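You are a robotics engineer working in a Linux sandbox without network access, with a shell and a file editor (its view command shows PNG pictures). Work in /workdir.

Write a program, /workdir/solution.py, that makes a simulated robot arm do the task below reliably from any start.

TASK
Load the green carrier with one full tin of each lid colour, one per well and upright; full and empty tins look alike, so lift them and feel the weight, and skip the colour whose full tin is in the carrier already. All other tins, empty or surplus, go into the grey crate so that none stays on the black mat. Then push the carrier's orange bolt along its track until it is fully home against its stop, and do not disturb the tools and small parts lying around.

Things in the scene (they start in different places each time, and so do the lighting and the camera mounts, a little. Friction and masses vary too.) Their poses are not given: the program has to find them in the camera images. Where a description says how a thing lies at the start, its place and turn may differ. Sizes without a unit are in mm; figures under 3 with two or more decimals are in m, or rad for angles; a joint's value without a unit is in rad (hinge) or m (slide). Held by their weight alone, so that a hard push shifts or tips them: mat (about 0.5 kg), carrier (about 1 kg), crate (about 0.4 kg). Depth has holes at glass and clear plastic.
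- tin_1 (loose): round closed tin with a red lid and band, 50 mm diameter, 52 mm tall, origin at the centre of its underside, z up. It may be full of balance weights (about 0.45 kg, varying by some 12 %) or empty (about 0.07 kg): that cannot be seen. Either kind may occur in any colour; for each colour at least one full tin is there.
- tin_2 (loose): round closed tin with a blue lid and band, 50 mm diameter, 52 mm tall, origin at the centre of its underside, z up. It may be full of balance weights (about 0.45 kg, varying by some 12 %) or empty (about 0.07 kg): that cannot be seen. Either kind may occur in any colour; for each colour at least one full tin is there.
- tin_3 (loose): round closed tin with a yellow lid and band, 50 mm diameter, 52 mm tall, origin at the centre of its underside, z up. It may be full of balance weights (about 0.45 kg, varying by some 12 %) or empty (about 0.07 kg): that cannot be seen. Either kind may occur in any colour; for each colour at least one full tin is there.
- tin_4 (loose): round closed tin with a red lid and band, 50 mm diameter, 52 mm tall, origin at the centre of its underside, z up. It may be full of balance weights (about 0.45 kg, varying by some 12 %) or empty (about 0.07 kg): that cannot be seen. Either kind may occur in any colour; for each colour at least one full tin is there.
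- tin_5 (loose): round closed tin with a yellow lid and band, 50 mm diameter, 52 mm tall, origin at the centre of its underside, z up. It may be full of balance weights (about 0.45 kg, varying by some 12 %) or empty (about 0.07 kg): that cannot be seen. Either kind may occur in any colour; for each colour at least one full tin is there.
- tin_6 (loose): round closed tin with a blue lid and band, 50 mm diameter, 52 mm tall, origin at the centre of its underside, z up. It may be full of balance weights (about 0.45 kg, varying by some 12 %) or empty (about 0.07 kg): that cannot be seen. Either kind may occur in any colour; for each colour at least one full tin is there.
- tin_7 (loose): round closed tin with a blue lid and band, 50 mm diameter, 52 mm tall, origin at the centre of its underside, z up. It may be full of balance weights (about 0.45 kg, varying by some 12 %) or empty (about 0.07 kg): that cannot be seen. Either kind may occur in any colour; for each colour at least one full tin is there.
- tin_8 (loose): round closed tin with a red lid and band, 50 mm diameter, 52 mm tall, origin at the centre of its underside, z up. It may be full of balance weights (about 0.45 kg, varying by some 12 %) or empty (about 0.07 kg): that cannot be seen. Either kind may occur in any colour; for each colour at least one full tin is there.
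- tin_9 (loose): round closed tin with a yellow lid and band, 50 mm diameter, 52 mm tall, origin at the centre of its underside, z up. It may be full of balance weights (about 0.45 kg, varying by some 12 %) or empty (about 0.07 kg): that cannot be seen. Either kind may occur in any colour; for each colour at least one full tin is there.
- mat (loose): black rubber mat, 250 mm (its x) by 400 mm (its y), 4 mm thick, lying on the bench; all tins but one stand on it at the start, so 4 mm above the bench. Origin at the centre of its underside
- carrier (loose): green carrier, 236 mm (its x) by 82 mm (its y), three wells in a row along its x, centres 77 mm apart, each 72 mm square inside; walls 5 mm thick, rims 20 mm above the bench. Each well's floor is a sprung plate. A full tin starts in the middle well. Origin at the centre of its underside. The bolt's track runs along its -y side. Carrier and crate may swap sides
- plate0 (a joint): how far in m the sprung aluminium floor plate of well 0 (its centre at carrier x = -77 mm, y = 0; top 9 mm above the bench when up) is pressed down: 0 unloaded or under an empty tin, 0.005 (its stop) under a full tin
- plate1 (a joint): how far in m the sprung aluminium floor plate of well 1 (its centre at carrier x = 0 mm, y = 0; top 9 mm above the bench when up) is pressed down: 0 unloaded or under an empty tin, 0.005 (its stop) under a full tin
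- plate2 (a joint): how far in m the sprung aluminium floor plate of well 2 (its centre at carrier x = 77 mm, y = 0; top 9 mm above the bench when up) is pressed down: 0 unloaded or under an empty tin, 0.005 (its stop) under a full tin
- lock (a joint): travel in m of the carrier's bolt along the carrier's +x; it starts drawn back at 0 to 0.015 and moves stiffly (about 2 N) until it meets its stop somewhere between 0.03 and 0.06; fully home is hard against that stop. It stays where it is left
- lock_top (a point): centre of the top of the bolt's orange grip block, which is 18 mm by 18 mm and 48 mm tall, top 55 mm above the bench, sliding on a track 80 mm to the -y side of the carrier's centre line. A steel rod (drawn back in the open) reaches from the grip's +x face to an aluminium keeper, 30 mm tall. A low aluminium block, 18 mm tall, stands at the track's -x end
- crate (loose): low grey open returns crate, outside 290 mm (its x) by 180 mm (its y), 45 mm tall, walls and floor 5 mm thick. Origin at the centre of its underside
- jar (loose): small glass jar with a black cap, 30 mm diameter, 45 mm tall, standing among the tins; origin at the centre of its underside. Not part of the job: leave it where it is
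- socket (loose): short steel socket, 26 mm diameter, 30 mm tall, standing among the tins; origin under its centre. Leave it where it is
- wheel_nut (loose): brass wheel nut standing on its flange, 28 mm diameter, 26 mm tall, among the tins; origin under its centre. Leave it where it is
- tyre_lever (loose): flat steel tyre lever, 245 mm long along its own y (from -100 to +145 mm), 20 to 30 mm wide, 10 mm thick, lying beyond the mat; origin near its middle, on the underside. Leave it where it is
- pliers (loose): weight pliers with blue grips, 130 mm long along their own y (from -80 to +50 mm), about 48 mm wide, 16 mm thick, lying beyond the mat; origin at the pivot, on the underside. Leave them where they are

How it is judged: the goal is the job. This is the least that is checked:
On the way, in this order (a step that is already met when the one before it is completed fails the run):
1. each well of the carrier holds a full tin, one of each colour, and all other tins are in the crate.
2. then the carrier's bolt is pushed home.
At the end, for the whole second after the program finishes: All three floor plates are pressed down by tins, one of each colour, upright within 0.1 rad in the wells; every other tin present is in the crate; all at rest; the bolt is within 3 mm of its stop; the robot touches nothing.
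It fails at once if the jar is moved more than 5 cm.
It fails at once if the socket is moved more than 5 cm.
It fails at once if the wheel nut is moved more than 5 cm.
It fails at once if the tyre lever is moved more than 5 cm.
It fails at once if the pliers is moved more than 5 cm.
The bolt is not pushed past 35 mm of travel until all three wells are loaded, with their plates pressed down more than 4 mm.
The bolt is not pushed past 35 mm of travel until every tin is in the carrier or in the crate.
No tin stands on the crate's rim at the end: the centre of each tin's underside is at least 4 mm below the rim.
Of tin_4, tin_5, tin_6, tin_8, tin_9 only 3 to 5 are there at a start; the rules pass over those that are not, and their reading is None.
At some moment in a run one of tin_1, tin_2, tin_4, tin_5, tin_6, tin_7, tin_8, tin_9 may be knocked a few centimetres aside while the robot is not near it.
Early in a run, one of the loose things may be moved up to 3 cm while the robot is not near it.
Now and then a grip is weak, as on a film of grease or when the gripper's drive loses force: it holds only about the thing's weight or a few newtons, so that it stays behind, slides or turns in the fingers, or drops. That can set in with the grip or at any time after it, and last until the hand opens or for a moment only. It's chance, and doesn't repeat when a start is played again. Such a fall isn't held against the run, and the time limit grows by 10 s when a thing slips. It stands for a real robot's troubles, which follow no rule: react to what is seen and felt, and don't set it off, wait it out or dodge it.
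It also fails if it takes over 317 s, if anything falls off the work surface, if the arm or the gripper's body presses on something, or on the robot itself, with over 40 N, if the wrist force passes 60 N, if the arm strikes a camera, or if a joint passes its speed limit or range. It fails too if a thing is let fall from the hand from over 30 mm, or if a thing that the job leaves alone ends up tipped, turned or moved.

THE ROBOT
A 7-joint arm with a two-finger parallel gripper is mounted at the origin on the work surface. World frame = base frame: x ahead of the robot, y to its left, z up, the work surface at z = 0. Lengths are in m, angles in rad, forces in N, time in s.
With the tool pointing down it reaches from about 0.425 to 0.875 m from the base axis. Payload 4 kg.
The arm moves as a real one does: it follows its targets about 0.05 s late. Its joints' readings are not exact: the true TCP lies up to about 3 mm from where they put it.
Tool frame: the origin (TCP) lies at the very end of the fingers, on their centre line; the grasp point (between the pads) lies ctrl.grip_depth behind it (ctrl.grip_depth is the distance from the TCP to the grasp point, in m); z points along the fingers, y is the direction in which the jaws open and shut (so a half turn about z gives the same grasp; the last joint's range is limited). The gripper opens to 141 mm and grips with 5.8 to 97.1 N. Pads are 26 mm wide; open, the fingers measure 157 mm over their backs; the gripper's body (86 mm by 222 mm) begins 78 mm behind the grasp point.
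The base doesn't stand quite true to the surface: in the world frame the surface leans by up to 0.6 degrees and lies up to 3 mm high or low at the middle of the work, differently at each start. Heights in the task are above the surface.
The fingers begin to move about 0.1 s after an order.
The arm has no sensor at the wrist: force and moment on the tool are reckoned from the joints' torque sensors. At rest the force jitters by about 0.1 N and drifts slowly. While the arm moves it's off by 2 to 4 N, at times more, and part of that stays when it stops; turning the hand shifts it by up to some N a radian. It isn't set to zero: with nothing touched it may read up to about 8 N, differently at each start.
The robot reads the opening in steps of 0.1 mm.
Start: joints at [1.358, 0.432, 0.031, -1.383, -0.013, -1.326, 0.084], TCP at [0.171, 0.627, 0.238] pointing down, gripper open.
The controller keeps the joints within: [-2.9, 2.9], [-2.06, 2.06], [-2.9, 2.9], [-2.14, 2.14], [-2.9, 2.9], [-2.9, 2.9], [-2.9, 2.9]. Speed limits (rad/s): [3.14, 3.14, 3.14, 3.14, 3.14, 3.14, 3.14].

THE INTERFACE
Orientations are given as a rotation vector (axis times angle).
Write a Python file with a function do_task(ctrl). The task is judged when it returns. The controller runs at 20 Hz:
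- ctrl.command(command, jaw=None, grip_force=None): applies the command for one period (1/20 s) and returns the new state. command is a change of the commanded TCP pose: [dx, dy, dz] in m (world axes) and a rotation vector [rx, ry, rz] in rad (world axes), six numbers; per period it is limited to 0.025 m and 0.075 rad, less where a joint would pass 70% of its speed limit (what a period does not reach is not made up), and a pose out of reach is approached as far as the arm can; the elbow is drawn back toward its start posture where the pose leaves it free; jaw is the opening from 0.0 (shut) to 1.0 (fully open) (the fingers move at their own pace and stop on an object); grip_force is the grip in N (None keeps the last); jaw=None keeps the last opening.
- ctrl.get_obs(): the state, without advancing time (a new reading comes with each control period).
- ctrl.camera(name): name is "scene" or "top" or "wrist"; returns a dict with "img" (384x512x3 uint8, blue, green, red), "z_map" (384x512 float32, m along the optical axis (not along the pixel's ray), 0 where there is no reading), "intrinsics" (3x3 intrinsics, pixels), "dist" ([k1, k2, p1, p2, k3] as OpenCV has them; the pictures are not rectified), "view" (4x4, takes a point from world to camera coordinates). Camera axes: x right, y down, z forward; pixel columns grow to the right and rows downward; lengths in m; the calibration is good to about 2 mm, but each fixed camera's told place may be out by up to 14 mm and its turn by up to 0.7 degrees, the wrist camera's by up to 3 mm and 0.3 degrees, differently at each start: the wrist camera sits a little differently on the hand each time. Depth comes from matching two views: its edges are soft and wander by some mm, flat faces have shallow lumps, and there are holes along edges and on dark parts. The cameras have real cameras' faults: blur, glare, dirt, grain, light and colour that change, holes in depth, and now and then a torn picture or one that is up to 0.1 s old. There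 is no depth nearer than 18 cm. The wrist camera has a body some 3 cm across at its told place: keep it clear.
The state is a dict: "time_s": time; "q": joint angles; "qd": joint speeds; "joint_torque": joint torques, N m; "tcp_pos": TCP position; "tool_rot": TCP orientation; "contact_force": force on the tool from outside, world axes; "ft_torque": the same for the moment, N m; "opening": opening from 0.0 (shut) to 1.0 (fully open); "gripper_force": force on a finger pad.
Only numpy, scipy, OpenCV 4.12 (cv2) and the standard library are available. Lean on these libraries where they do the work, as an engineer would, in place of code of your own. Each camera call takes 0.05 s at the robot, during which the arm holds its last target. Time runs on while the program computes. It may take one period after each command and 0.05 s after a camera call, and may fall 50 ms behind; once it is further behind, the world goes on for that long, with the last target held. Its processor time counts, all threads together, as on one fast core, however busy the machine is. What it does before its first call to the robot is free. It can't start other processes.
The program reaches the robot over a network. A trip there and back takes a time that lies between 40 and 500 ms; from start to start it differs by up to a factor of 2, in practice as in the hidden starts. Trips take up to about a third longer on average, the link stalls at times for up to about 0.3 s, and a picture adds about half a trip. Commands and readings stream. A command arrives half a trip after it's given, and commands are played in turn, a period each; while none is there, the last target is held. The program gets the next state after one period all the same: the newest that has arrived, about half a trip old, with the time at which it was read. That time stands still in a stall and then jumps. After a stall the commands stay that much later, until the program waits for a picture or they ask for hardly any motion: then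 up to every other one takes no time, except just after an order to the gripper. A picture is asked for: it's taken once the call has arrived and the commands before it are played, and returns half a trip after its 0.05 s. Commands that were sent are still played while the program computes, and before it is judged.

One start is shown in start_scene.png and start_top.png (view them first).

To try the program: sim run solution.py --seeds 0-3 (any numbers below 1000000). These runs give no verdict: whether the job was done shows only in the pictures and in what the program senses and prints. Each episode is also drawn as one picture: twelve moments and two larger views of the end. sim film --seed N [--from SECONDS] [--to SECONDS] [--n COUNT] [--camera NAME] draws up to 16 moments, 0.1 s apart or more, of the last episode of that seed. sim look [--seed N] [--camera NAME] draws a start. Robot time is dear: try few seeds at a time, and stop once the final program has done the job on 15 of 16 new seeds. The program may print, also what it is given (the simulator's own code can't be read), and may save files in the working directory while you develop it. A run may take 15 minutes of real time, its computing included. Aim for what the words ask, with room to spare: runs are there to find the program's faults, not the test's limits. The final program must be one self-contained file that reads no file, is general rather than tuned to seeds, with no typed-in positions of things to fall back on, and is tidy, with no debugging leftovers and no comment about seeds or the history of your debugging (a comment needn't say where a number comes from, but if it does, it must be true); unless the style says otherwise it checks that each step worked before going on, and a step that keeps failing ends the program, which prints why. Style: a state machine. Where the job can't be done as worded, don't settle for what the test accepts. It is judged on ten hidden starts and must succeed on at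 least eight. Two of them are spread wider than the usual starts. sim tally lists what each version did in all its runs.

View /workdir/start_scene.png

View /workdir/start_top.png

```bash
cd /workdir; ls -la; sim --help; sim run --help; sim look --help; sim film --help; nproc; python3 -V
```

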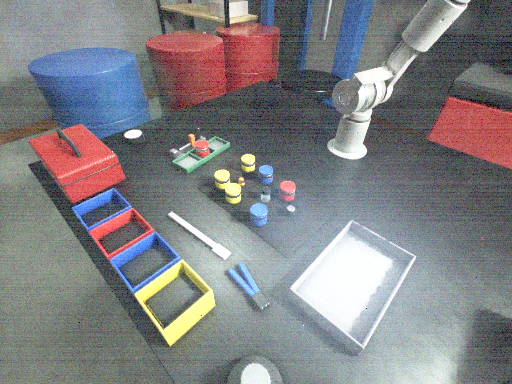

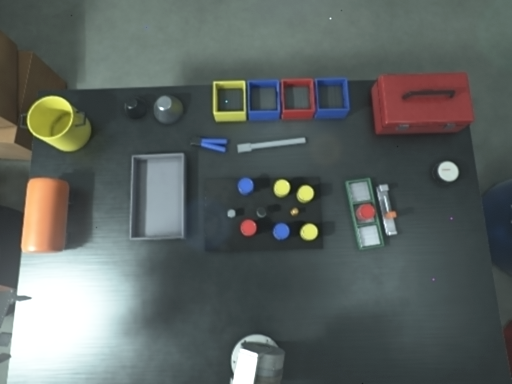

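```text
total 628
drwxr-xr-x  3 agent agent   4096 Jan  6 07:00 .
drwxr-xr-x 23 root  root    4096 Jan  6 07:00 ..
drwxr-xr-x  2 agent agent   4096 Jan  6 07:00 pics
-rw-r--r--  1 agent agent 436121 Jan  1  1970 start_scene.png
-rw-r--r--  1 agent agent 191705 Jan  1  1970 start_top.png
usage: sim [-h] {run,look,film,tally} ...

positional arguments:
  {run,look,film,tally}

options:
  -h, --help            show this help message and exit
usage: sim run [-h] [--seeds SEEDS] [--film] program

positional arguments:
  program

options:
  -h, --help     show this help message and exit
  --seeds SEEDS
  --film
usage: sim look [-h] [--seed SEED] [--camera CAMERA]

options:
  -h, --help       show this help message and exit
  --seed SEED
  --camera CAMERA
usage: sim film [-h] [--seed SEED] [--from START] [--to STOP] [--n N]
                [--camera CAMERA]

options:
  -h, --help       show this help message and exit
  --seed SEED
  --from START
  --to STOP
  --n N
  --camera CAMERA
4
Python 3.13.15
```

```bash
cd /workdir; mkdir -p data; cat > probe.py <<'E'
import numpy as np, pickle, time, os
from scipy.spatial.transform import Rotation as R
def do_task(ctrl):
    out={}
    print(ctrl.grip_depth, [a for a in dir(ctrl) if not a.startswith('_')])
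    o=ctrl.get_obs(); print(o)
    for n in ['top','top','top','scene','wrist']:
        c=ctrl.camera(n); out.setdefault(n,[]).append(c); print(n,ctrl.get_obs()['time_s'])
    for n in ['top','scene','wrist']:
        c=out[n][0]; print(n,c['intrinsics'],c['dist'],np.linalg.inv(c['view']))
    out['obs0']=o
    p=np.array(o['tcp_pos']); r=R.from_rotvec(o['tool_rot']); print(r.as_matrix())
    log=[]
    def go(pt,rt,v=0.015):
        nonlocal p,r
        d=np.array(pt)-p; w=(rt*r.inv()).as_rotvec()
        n=int(max(np.linalg.norm(d)/v,np.linalg.norm(w)/0.04,1)*1.5)+1
        s=np.linspace(0,1,n+1); s=3*s**2-2*s**3
        for k in np.diff(s):
            o=ctrl.command(np.r_[d*k,w*k]); log.append(o)
        p=np.array(pt,float); r=rt
        for i in range(15): o=ctrl.command(np.zeros(6)); log.append(o)
        print(p,o['tcp_pos'],o['time_s'],o['contact_force'],o['q'])
    def down(yaw): return R.from_euler('z',yaw)*R.from_euler('x',np.pi)
    y0=np.arctan2(r.as_matrix()[1,0],r.as_matrix()[0,0]); print('yaw',y0)
    base=0 if abs(y0-1.3)<1.5 else np.pi
    out['views']=[]
    for pt in [(0.5,0.33,0.25),(0.58,0,0.25),(0.5,-0.33,0.25),(0.58,0,0.15)]:
        go(pt,down(base))
        out['views'].append((ctrl.get_obs(),ctrl.camera('wrist'),ctrl.camera('top')))
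    out['log']=log
    k=len(os.listdir('data'))
    pickle.dump(out,open('data/p%d.pkl'%k,'wb'))
E
sim run probe.py --seeds 0; ls data pics
```

```text
seed 0: ran (13.41 s)
  peaks (forces smoothed over 0.04 s; joint_speed as a share of its limit): {'wrist_N': 2.0, 'joint_speed': 0.18}
  printed:
    0.0115 ['PlanningError', 'camera', 'command', 'get_obs', 'grip_depth']
    {'time_s': 0.0, 'q': array([ 1.35630241,  0.43251795,  0.0342585 , -1.38822089, -0.01323447,
           -1.32355014,  0.08559668]), 'qd': array([-1.12185746e-03, -9.76116571e-04, -9.56540498e-04, -9.07456082e-05,
            3.92218258e-04,  1.48110333e-03,  3.04727270e-05]), 'joint_torque': array([  1.22835837, -46.99178641,  -1.09271762,  15.25473443,
            -1.03583925,  -0.91822418,  -0.13881493]), 'tcp_pos': array([0.16950214, 0.62627774, 0.23619658]), 'tool_rot': array([ 2.49572031,  1.90728755, -0.0044634 ]), 'contact_force': array([ 2.42481987,  2.39022453, -3.85880309]), 'ft_torque': array([ 0.31028289, -0.57749111, -0.16373823]), 'gripper_force': 0.0, 'opening': 1.0002561912894963}
    top 0.0917
    top 0.2083
    top 0.3167
    scene 0.4333
    wrist 0.5417
    top [[351.81866667   0.         255.5       ]
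     [  0.         351.81866667 191.5       ]
     [  0.           0.           1.        ]] [-0.05  0.06  0.    0.    0.  ] [[ 0.0163938  -0.97735886  0.21095238  0.30866958]
     [-0.99986226 -0.01547835  0.00599019 -0.04153268]
     [-0.00258937 -0.21102152 -0.97747799  1.19823138]
     [ 0.          0.          0.          1.        ]]
    scene [[263.04   0.   255.5 ]
     [  0.   263.04 191.5 ]
     [  0.     0.     1.  ]] [-0.0076  0.0103  0.      0.      0.    ] [[-0.65730506  0.51089564 -0.55401778  0.98013969]
     [ 0.75341806  0.46268718 -0.46720638  0.33367686]
     [ 0.01764322 -0.72450412 -0.68904463  0.61162292]
     [ 0.          0.          0.          1.        ]]
    wrist [[311.912   0.    257.7  ]
     [  0.    311.576 191.044]
     [  0.      0.      1.   ]] [-5.504e-02  6.295e-02 -9.800e-04  9.000e-05 -2.065e-02] [[ 0.96484427 -0.25528806 -0.06247841  0.20663671]
     [-0.26281976 -0.93821438 -0.2251212   0.69156039]
     [-0.00114739  0.23362746 -0.97232551  0.43278044]
     [ 0.          0.          0.          1.        ]]
    [[ 0.2625941   0.96490443 -0.00194696]
     [ 0.96490297 -0.262598   -0.00213273]
     [-0.00256915 -0.00131858 -0.99999583]]
    yaw 1.3050857609453002
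    [0.5  0.33 0.25] [0.5007802  0.33127622 0.25233747] 3.7417 [ 4.072097   -0.41484233 -5.98417107] [ 0.80659153  0.37389871 -0.19584332 -1.45764009  0.07077531 -1.31688238
      0.60541334]
    [0.58 0.   0.25] [0.58203162 0.00139146 0.25213935] 6.4167 [ 6.07320479 -0.27900696 -5.54155363] [ 0.21587706  0.33239186 -0.17365829 -1.51225794  0.05679341 -1.29961113
      0.03555794]
    [ 0.5  -0.33  0.25] [ 0.50208293 -0.329064    0.25208845] 9.0917 [ 3.90648027 -1.83371742 -4.54206271] [-0.39009509  0.36289933 -0.15192969 -1.46792842  0.05554182 -1.31254521
     -0.54712253]
    [0.58 0.   0.15] [0.58125732 0.00068996 0.15227699] 11.8667 [ 4.18483137 -1.21257915 -5.98215704] [ 8.75880862e-02  3.70912108e-01 -3.51733659e-03 -1.68555784e+00
     -8.90031910e-04 -1.08270517e+00  8.48115140e-02]
seed 0 drawn, picture: /workdir/pics/film_1_0.png
1 run
data:
p0.pkl

pics:
film_1_0.png
```

```bash
cd /workdir; cat > show.py <<'E'
import pickle,sys,cv2,numpy as np
d=pickle.load(open(sys.argv[1],'rb'))
def dep(c,lo,hi):
    z=c['z_map'];K=c['intrinsics'];T=np.linalg.inv(c['view'])
    u,v=np.meshgrid(np.arange(512.),np.arange(384.))
    n=cv2.undistortPoints(np.stack([u,v],-1).reshape(-1,1,2),K,np.array(c['dist'])).reshape(384,512,2)
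    P=np.dstack([n*z[...,None],z])@T[:3,:3].T+T[:3,3]
    im=cv2.applyColorMap(np.clip((P[...,2]-lo)/(hi-lo)*255,0,255).astype('u1'),cv2.COLORMAP_TURBO); im[z==0]=0
    return im
rows=[np.hstack([v[1]['img'],dep(v[1],-.01,.07)]) for v in d['views']]
cv2.imwrite('pics/a.png',cv2.resize(np.vstack(rows[:2]),None,fx=1.5,fy=1.5))
cv2.imwrite('pics/b.png',cv2.resize(np.vstack(rows[2:]),None,fx=1.5,fy=1.5))
rows=[np.hstack([c['img'],dep(c,-.03,.09)]) for c in [d['top'][0],d['views'][1][2]]]
cv2.imwrite('pics/c.png',cv2.resize(np.vstack(rows),None,fx=1.5,fy=1.5))
E
python3 show.py data/p0.pkl
```

View /workdir/pics/a.png

View /workdir/pics/b.png

View /workdir/pics/c.png

View /workdir/pics/film_1_0.png

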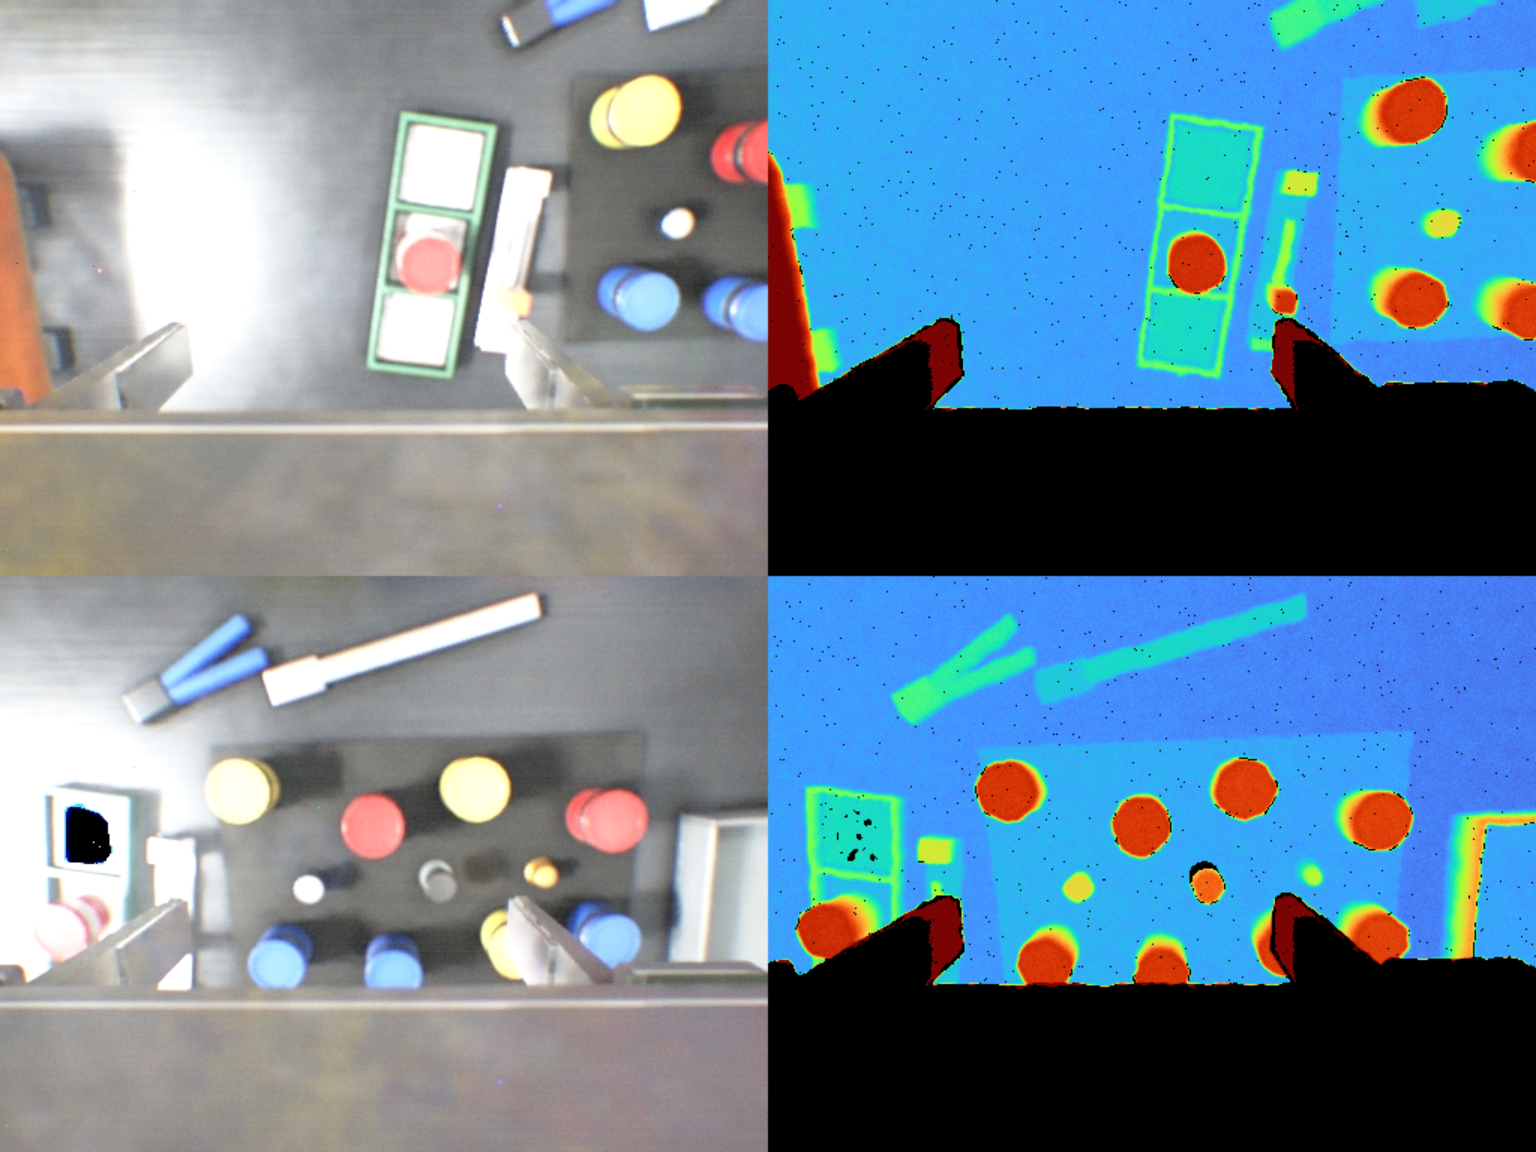

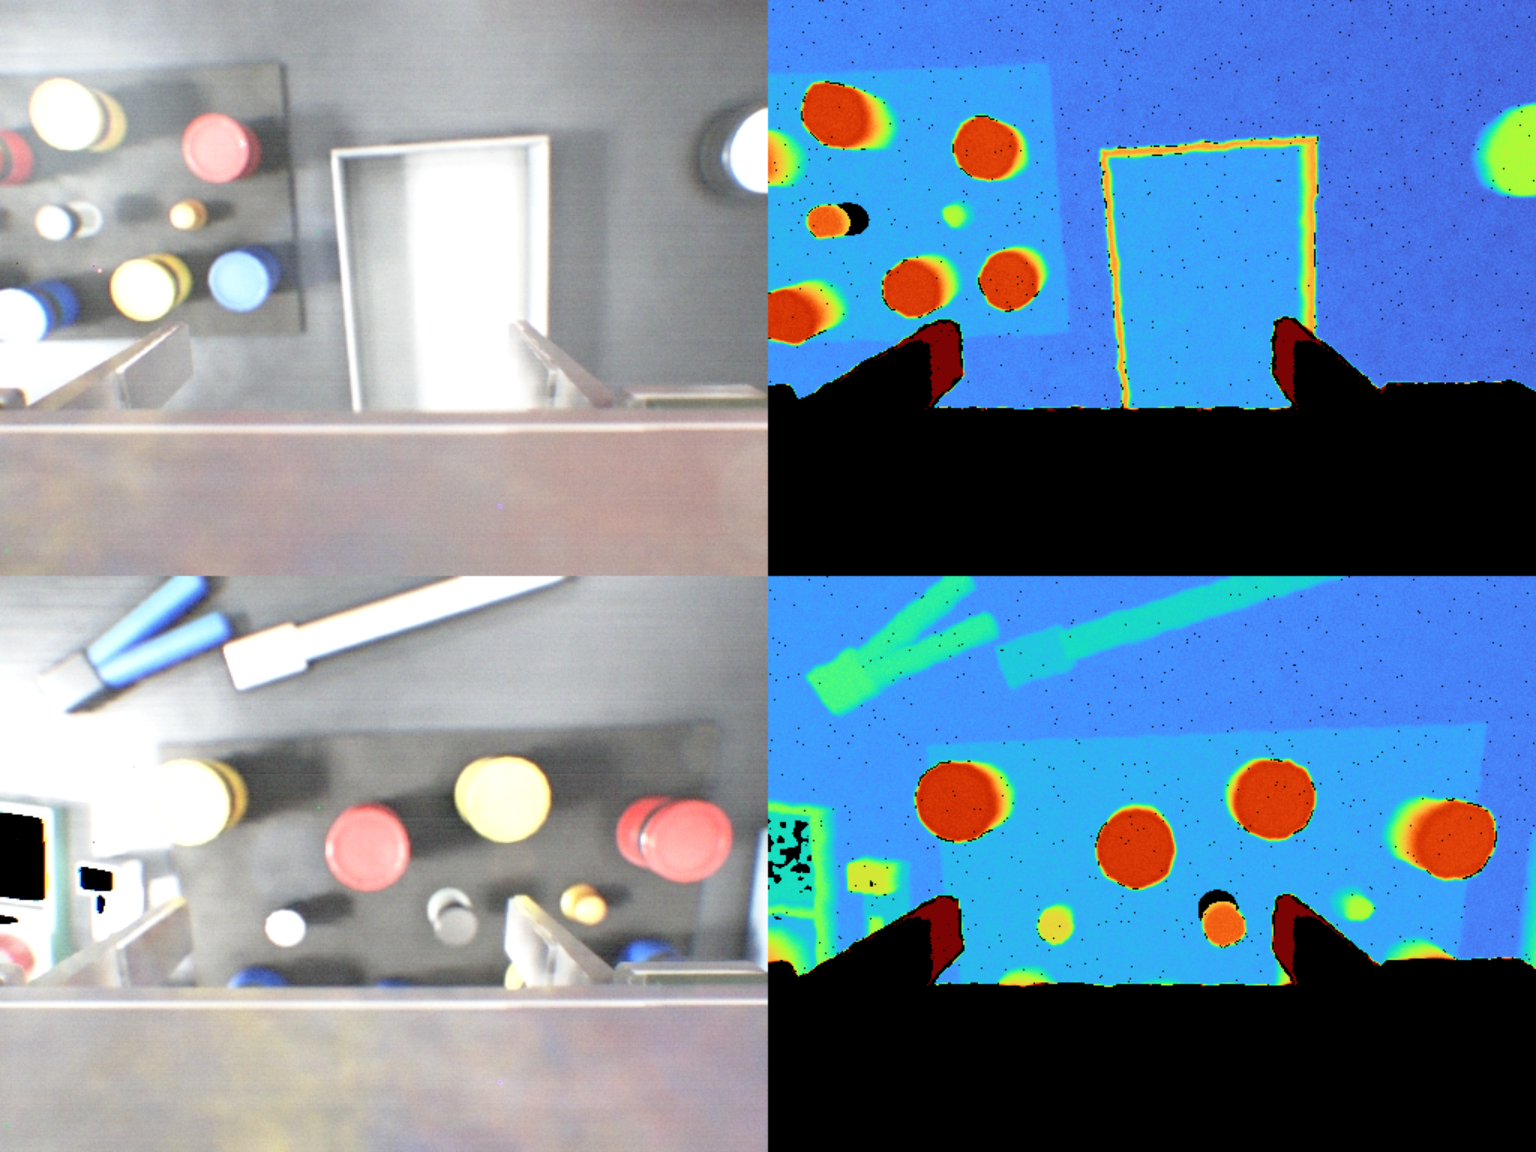

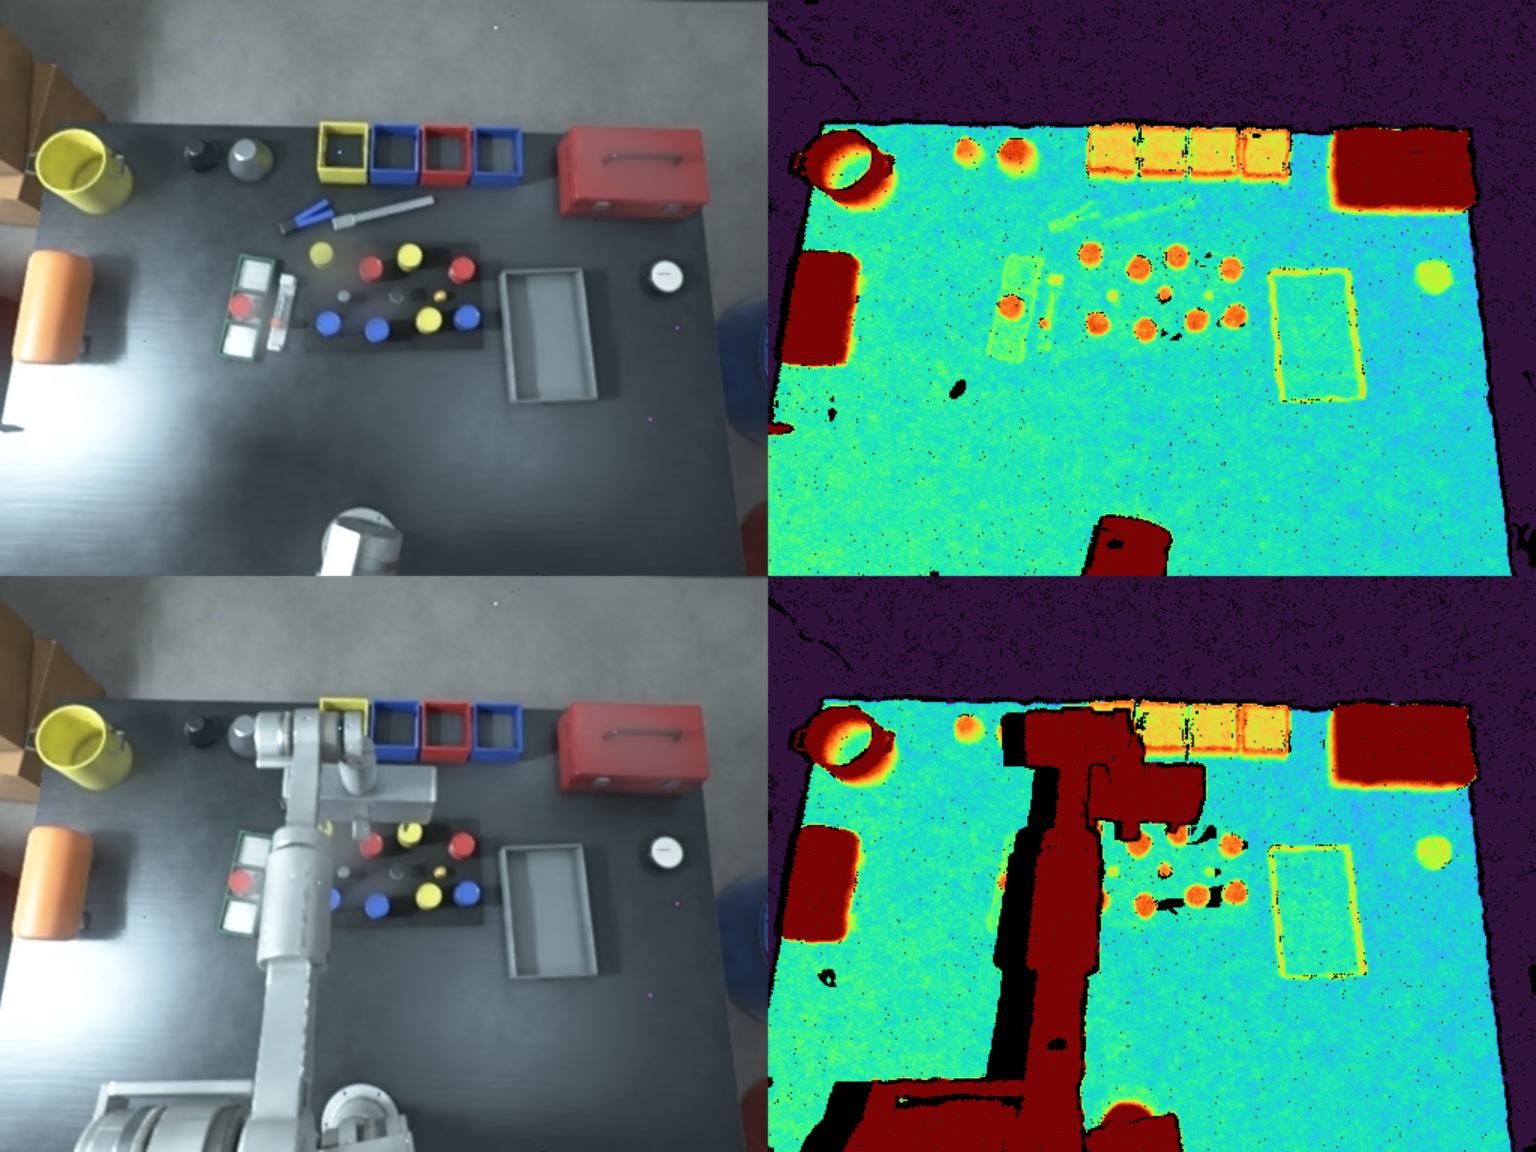

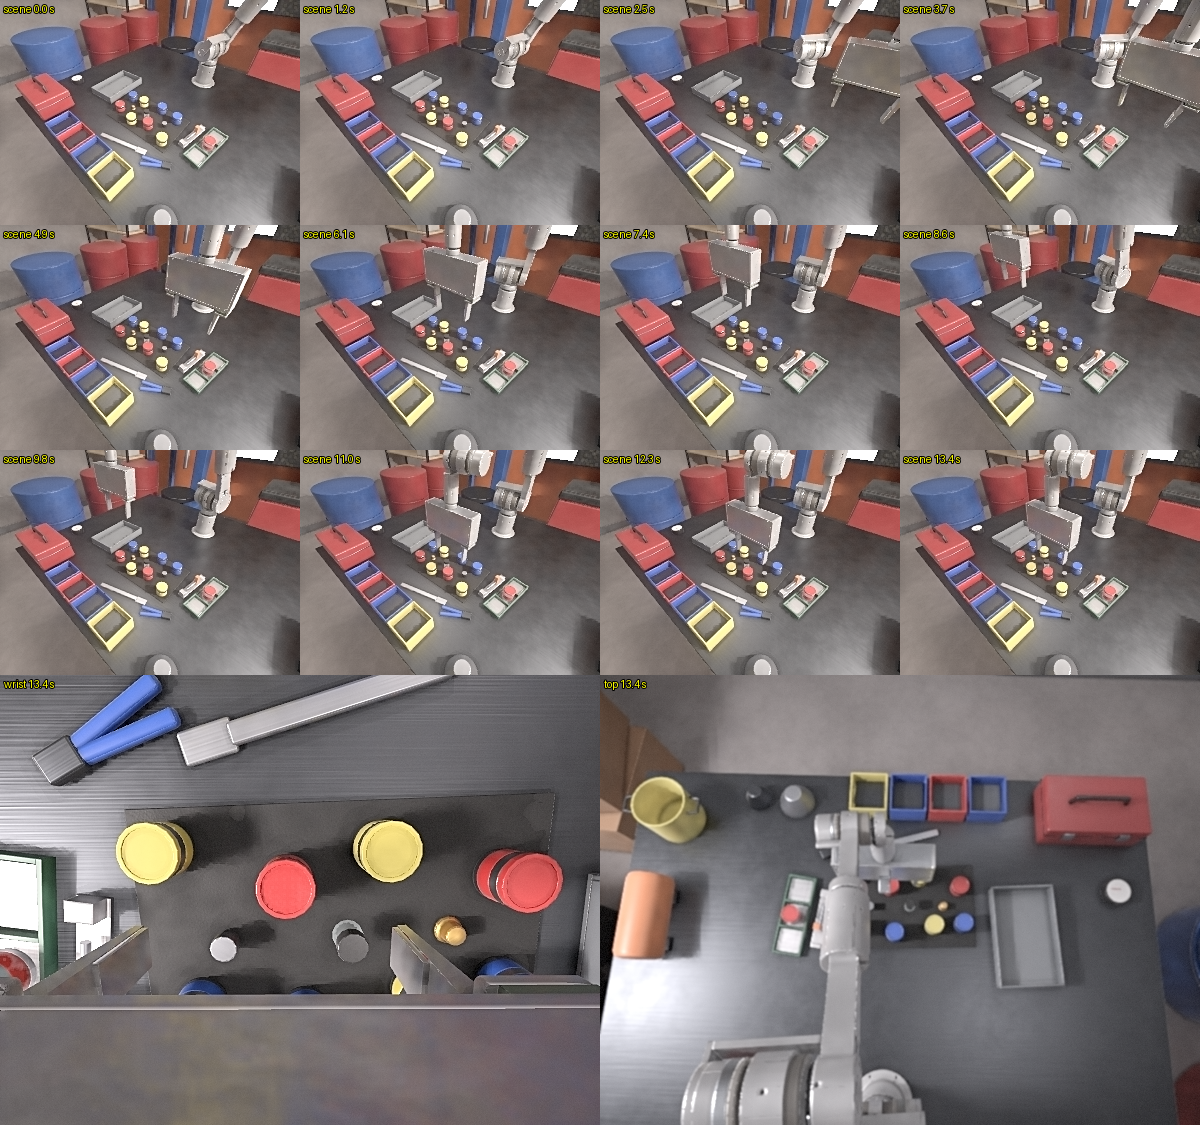

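```bash
cd /workdir; for s in 1 2 3 4 5 6 7 8 9 10 11 12; do sim look --seed $s --camera top; done; ls pics
```

```bash
cd /workdir; cat > an.py <<'E'
import pickle,numpy as np
from scipy.spatial.transform import Rotation as R
np.set_printoptions(precision=4,suppress=True,linewidth=200)
d=pickle.load(open('data/p0.pkl','rb'))
for o,c,_ in d['views']:
    T=np.linalg.inv(c['view']); r=R.from_rotvec(o['tool_rot']).as_matrix()
    print(r.T@(T[:3,3]-o['tcp_pos']), (r.T@T[:3,:3]).ravel(), list(c.keys()))
for o in d['log'][40:140]: print(o['time_s'],o['tcp_pos'],o['contact_force'],o['ft_torque'])
E
python3 an.py
```

```text
picture: /workdir/pics/look_1.png
picture: /workdir/pics/look_2.png
picture: /workdir/pics/look_3.png
picture: /workdir/pics/look_4.png
picture: /workdir/pics/look_5.png
picture: /workdir/pics/look_6.png
picture: /workdir/pics/look_7.png
picture: /workdir/pics/look_8.png
picture: /workdir/pics/look_9.png
picture: /workdir/pics/look_10.png
picture: /workdir/pics/look_11.png
picture: /workdir/pics/look_12.png
a.png
b.png
c.png
film_1_0.png
look_1.png
look_10.png
look_11.png
look_12.png
look_2.png
look_3.png
look_4.png
look_5.png
look_6.png
look_7.png
look_8.png
look_9.png
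```

```text
[ 0.0723  0.0186 -0.1968] [-0.0006 -0.973  -0.231   1.     -0.0006 -0.0002  0.     -0.231   0.973 ] ['img', 'z_map', 'intrinsics', 'dist', 'view']
[ 0.072   0.0186 -0.1968] [-0.0006 -0.9729 -0.2313  1.     -0.0006 -0.0001 -0.0001 -0.2313  0.9729] ['img', 'z_map', 'intrinsics', 'dist', 'view']
[ 0.072   0.0185 -0.1968] [-0.0006 -0.9729 -0.2312  1.     -0.0006 -0.0001 -0.     -0.2312  0.9729] ['img', 'z_map', 'intrinsics', 'dist', 'view']
[ 0.0722  0.0184 -0.1968] [-0.0002 -0.9729 -0.2312  1.     -0.0002 -0.     -0.     -0.2312  0.9729] ['img', 'z_map', 'intrinsics', 'dist', 'view']
2.5917 [0.4694 0.3556 0.2519] [ 5.4626  0.2819 -5.0568] [-0.1827 -0.8742 -0.2452]
2.6417 [0.4752 0.3513 0.252 ] [ 6.4803 -0.5636 -4.4131] [-0.329  -1.0626 -0.3092]
2.6917 [0.4807 0.3473 0.252 ] [ 3.6614 -1.3803 -5.2318] [-0.5016 -0.5376 -0.1762]
2.7417 [0.4858 0.3436 0.2521] [ 4.2915 -0.7457 -5.2305] [-0.3665 -0.6321 -0.1914]
2.7917 [0.49   0.3401 0.2521] [ 4.5705  0.0389 -4.265 ] [-0.2501 -0.7038 -0.2017]
2.8417 [0.4938 0.3367 0.2522] [ 4.5781 -1.5613 -5.069 ] [-0.5025 -0.6618 -0.2112]
2.8917 [0.4971 0.3335 0.2523] [ 5.6884 -1.1393 -4.6022] [-0.3391 -0.8852 -0.2445]
2.9417 [0.4994 0.3314 0.2524] [ 7.3068 -0.575  -3.9489] [-0.2538 -1.109  -0.3085]
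2.9917 [0.5007 0.3306 0.2523] [ 5.7385  0.2472 -4.9362] [-0.1923 -0.9084 -0.2563]
3.0417 [0.5013 0.3304 0.2523] [ 6.2462  0.3031 -4.8909] [-0.1859 -1.0025 -0.2821]
3.0917 [0.5015 0.3306 0.2519] [ 6.7422 -0.0655 -5.4705] [-0.2885 -1.0712 -0.3036]
3.1417 [0.5015 0.3313 0.2516] [ 6.4849 -1.6615 -5.4993] [-0.5715 -1.0104 -0.3162]
3.1917 [0.5014 0.3319 0.2513] [ 6.6583 -1.863  -5.3234] [-0.5502 -1.0559 -0.3261]
3.2417 [0.5014 0.3326 0.251 ] [ 6.4778 -1.8186 -4.4555] [-0.5506 -1.0766 -0.3339]
3.2917 [0.5013 0.3333 0.2511] [ 5.8938 -1.6361 -4.4958] [-0.502  -0.9854 -0.2998]
3.3417 [0.5011 0.334  0.2516] [ 5.8559 -1.5669 -4.3696] [-0.501  -0.9173 -0.2814]
3.3917 [0.5007 0.3344 0.2519] [ 5.5598 -2.0772 -4.2617] [-0.5925 -0.8683 -0.2782]
3.4417 [0.5    0.3348 0.252 ] [ 4.4866 -1.8818 -4.6561] [-0.5916 -0.7215 -0.2353]
3.4917 [0.4998 0.3346 0.252 ] [ 3.637  -0.444  -4.0183] [-0.3272 -0.5857 -0.1867]
3.5417 [0.5002 0.3334 0.2521] [ 4.2257 -0.2801 -4.5973] [-0.2485 -0.649  -0.1849]
3.5917 [0.5004 0.3326 0.2522] [ 4.336   0.2179 -5.0471] [-0.218  -0.669  -0.1902]
3.6417 [0.5005 0.332  0.2523] [ 4.5378 -1.1981 -5.9453] [-0.4738 -0.7019 -0.22  ]
3.6917 [0.5006 0.3316 0.2523] [ 4.2223 -0.491  -5.8354] [-0.3561 -0.6248 -0.1975]
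3.7417 [0.5008 0.3313 0.2523] [ 4.0721 -0.4148 -5.9842] [-0.3353 -0.6319 -0.2011]
4.0167 [0.5013 0.3308 0.2523] [ 3.7739 -0.5433 -5.5207] [-0.3666 -0.6094 -0.1956]
4.0667 [0.5012 0.3307 0.2523] [ 3.7639  0.3286 -5.1704] [-0.2714 -0.5774 -0.1828]
4.1167 [0.5013 0.3298 0.2522] [ 4.6624 -0.0199 -5.3599] [-0.3136 -0.7538 -0.252 ]
4.1667 [0.5019 0.327  0.2521] [ 4.1384  1.8339 -5.3713] [-0.0037 -0.6904 -0.2054]
4.2167 [0.5031 0.3224 0.2522] [ 6.4563  1.4273 -4.8481] [-0.0793 -1.0153 -0.2912]
4.2667 [0.5046 0.3163 0.2522] [ 6.0176 -0.3942 -5.774 ] [-0.4028 -0.9709 -0.3158]
4.3167 [0.5064 0.3091 0.2523] [ 4.2731  0.9068 -6.6334] [-0.2321 -0.6485 -0.2015]
4.3667 [0.5082 0.3011 0.2522] [ 3.4517 -0.7671 -6.4907] [-0.493  -0.5145 -0.1853]
4.4167 [0.5103 0.2924 0.2522] [ 4.5652  1.6186 -5.7703] [-0.1013 -0.7077 -0.2112]
4.4667 [0.5127 0.2823 0.2521] [ 5.8459 -0.1415 -3.2729] [-0.2389 -0.9998 -0.2992]
4.5167 [0.5155 0.271  0.2522] [ 4.1914 -0.5926 -3.8082] [-0.3298 -0.6866 -0.2184]
4.5667 [0.5185 0.2589 0.2522] [ 5.3995 -0.1076 -5.1017] [-0.3019 -0.8378 -0.2523]
4.6167 [0.5216 0.2461 0.2523] [ 2.5733  0.1271 -4.6   ] [-0.1827 -0.3972 -0.1385]
4.6667 [0.5249 0.2328 0.2523] [ 4.2014  1.0331 -6.2169] [-0.0989 -0.6408 -0.1797]
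4.7167 [0.5284 0.2188 0.2524] [ 5.3981 -0.0669 -3.6309] [-0.2286 -0.8814 -0.26  ]
4.7667 [0.5319 0.2045 0.2525] [ 4.5747 -0.4273 -5.1952] [-0.3224 -0.7371 -0.2313]
4.8167 [0.5355 0.1899 0.2525] [ 5.6428 -0.6361 -4.9624] [-0.3674 -0.8899 -0.259 ]
4.8667 [0.5392 0.1751 0.2526] [ 3.8906 -1.3737 -5.2428] [-0.4933 -0.6032 -0.1991]
4.9167 [0.5427 0.1604 0.2526] [ 6.4137  0.2668 -4.7251] [-0.219  -0.9996 -0.2941]
4.9667 [0.5463 0.1458 0.2526] [ 3.8016 -1.0133 -4.7593] [-0.408  -0.5585 -0.1829]
5.0167 [0.5497 0.1314 0.2527] [ 4.7797  0.2518 -5.2845] [-0.1912 -0.7301 -0.2013]
5.0667 [0.5527 0.1171 0.2529] [ 5.506  -0.9703 -4.4701] [-0.3682 -0.8684 -0.2589]
5.1167 [0.5553 0.1029 0.2529] [ 4.5282 -1.0111 -5.0358] [-0.4074 -0.704  -0.2094]
5.1667 [0.5577 0.089  0.253 ] [ 3.6715 -2.3133 -2.4273] [-0.4439 -0.6323 -0.1993]
5.2167 [0.5601 0.0756 0.2531] [ 5.2939 -0.839  -3.0133] [-0.2728 -0.8477 -0.2582]
5.2667 [0.5629 0.0625 0.2532] [ 5.4172 -1.0345 -4.0568] [-0.3392 -0.8597 -0.2586]
5.3167 [0.5658 0.0499 0.2533] [ 5.8493  0.2025 -7.3662] [-0.2969 -0.9139 -0.2667]
5.3667 [0.5686 0.0377 0.2533] [ 4.9172 -2.3045 -3.1188] [-0.3841 -0.729  -0.1984]
5.4167 [0.571  0.0281 0.2534] [ 4.1908 -1.3943 -4.6135] [-0.4637 -0.6335 -0.2105]
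5.4667 [0.5731 0.0191 0.2534] [ 4.5726  0.4366 -4.2878] [-0.1305 -0.714  -0.1907]
5.5167 [0.5751 0.0107 0.2536] [ 5.6054 -3.0106 -5.1364] [-0.6486 -0.9103 -0.286 ]
5.5667 [0.5767 0.0045 0.2536] [ 4.7983 -2.0055 -4.8874] [-0.4708 -0.7632 -0.2283]
5.6167 [0.5782 0.0007 0.2535] [ 3.6044 -1.0518 -4.45  ] [-0.3559 -0.5541 -0.1682]
5.6667 [ 0.5795 -0.0016  0.2532] [ 5.7331 -1.6206 -4.5463] [-0.439  -0.9069 -0.2779]
5.7167 [ 0.5803 -0.0023  0.253 ] [ 5.769  -2.3899 -5.6528] [-0.6459 -0.8906 -0.2735]
5.7667 [ 0.5806 -0.0014  0.2527] [ 4.7262 -1.4618 -5.0009] [-0.4558 -0.7254 -0.2312]
5.8167 [0.5808 0.0001 0.2525] [ 4.5355 -0.3331 -5.2779] [-0.3531 -0.6665 -0.2242]
5.8667 [0.581  0.0014 0.2522] [ 5.7769 -0.72   -4.7989] [-0.3692 -0.9292 -0.2901]
5.9167 [0.5813 0.0025 0.2521] [ 5.7814 -2.8676 -5.0063] [-0.7585 -0.8905 -0.3092]
5.9667 [0.5815 0.0038 0.2519] [ 5.5145 -2.9953 -4.6904] [-0.7206 -0.8899 -0.3018]
6.0167 [0.5817 0.0052 0.2518] [ 4.9644 -0.9271 -5.106 ] [-0.4869 -0.8065 -0.2534]
6.0667 [0.582  0.0055 0.2515] [ 5.3086  0.0322 -5.2182] [-0.3143 -0.8332 -0.2617]
6.1167 [0.5823 0.0044 0.2515] [ 5.2014 -0.2846 -6.1726] [-0.3311 -0.7916 -0.2351]
6.1667 [0.5825 0.0035 0.2514] [ 5.672  -0.0597 -5.8914] [-0.2857 -0.9268 -0.2634]
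6.2167 [0.5827 0.003  0.2515] [ 6.3154 -0.9122 -5.8977] [-0.4452 -1.0132 -0.3026]
6.2667 [0.5828 0.0026 0.2519] [ 5.7994 -0.862  -6.378 ] [-0.4319 -0.8906 -0.2722]
6.3167 [0.5826 0.0021 0.252 ] [ 5.8655 -0.0115 -5.8493] [-0.2663 -0.9074 -0.2555]
6.3667 [0.5823 0.0017 0.2521] [ 6.4258  0.0124 -5.7013] [-0.2671 -1.0351 -0.3013]
6.4167 [0.582  0.0014 0.2521] [ 6.0732 -0.279  -5.5416] [-0.3278 -0.9569 -0.2856]
6.6917 [0.5813 0.0008 0.2523] [ 5.9583  0.2377 -5.0111] [-0.2115 -0.9619 -0.2745]
6.7417 [0.5811 0.0007 0.2523] [ 5.6717  0.8378 -5.0222] [-0.1599 -0.9008 -0.2608]
6.7917 [ 0.5807 -0.0002  0.2522] [ 4.9734  1.2519 -5.0364] [-0.1216 -0.7448 -0.2252]
6.8417 [ 0.5797 -0.003   0.2522] [ 5.09    1.4588 -6.7389] [-0.1744 -0.7794 -0.2251]
6.8917 [ 0.5785 -0.0076  0.2522] [ 5.2459  1.835  -3.5739] [ 0.088  -0.8178 -0.2266]
6.9417 [ 0.5772 -0.0135  0.2522] [ 5.036  -0.0006 -4.0914] [-0.2542 -0.7888 -0.2412]
6.9917 [ 0.5757 -0.0203  0.2522] [ 5.0008  0.4377 -5.9914] [-0.2873 -0.7158 -0.2144]
7.0417 [ 0.5738 -0.028   0.2522] [ 5.2828  0.0974 -4.6332] [-0.3175 -0.8134 -0.253 ]
7.0917 [ 0.5716 -0.0373  0.2522] [ 4.4874  1.8262 -4.3817] [ 0.0209 -0.7221 -0.1927]
7.1417 [ 0.5691 -0.0479  0.2522] [ 5.2516  1.3756 -4.274 ] [-0.0191 -0.7995 -0.2146]
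7.1917 [ 0.5664 -0.0595  0.2523] [ 6.3834  1.5346 -6.0888] [-0.0765 -0.9777 -0.2751]
7.2417 [ 0.5635 -0.0718  0.2523] [ 7.7204  0.3386 -6.9097] [-0.3246 -1.1893 -0.3506]
7.2917 [ 0.5604 -0.0848  0.2524] [ 4.4886 -1.8854 -5.4287] [-0.6466 -0.7184 -0.2484]
7.3417 [ 0.5572 -0.0983  0.2525] [ 5.1232 -0.9076 -4.9646] [-0.3982 -0.7887 -0.2451]
7.3917 [ 0.5538 -0.112   0.2525] [ 6.302  -0.0073 -4.9667] [-0.2664 -1.0099 -0.2999]
7.4417 [ 0.5504 -0.1261  0.2525] [ 6.3516 -1.4174 -6.1518] [-0.5493 -1.01   -0.3113]
7.4917 [ 0.5467 -0.1404  0.2527] [ 5.7018  1.7169 -3.2335] [ 0.1082 -0.9201 -0.2358]
7.5417 [ 0.5425 -0.1549  0.2528] [ 5.7491  0.9276 -5.6247] [-0.1957 -0.862  -0.2451]
7.5917 [ 0.5379 -0.1693  0.2529] [ 5.9312  0.5153 -5.609 ] [-0.1969 -0.946  -0.2622]
7.6417 [ 0.5334 -0.1837  0.253 ] [ 6.4265  0.2595 -5.0825] [-0.2183 -1.0299 -0.3051]
7.6917 [ 0.5292 -0.1978  0.2531] [ 5.5501  0.3205 -4.6121] [-0.2268 -0.8962 -0.2868]
7.7417 [ 0.5259 -0.2119  0.2532] [ 5.9858  0.7292 -4.6315] [-0.0986 -0.9575 -0.2721]
7.7917 [ 0.5225 -0.2257  0.2532] [ 5.7198  0.4545 -4.9275] [-0.162  -0.9074 -0.26  ]
7.8417 [ 0.5192 -0.2391  0.2533] [ 5.8839 -0.3675 -3.6646] [-0.2246 -0.9444 -0.2716]
7.8917 [ 0.516  -0.2522  0.2533] [ 5.9897 -0.2859 -5.1037] [-0.2864 -0.9327 -0.2658]
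7.9417 [ 0.5127 -0.2649  0.2533] [ 4.5204 -1.6118 -5.5192] [-0.5719 -0.6813 -0.2283]
7.9917 [ 0.5094 -0.2773  0.2533] [ 5.4728 -1.0259 -4.7221] [-0.375 -0.884 -0.264]
```

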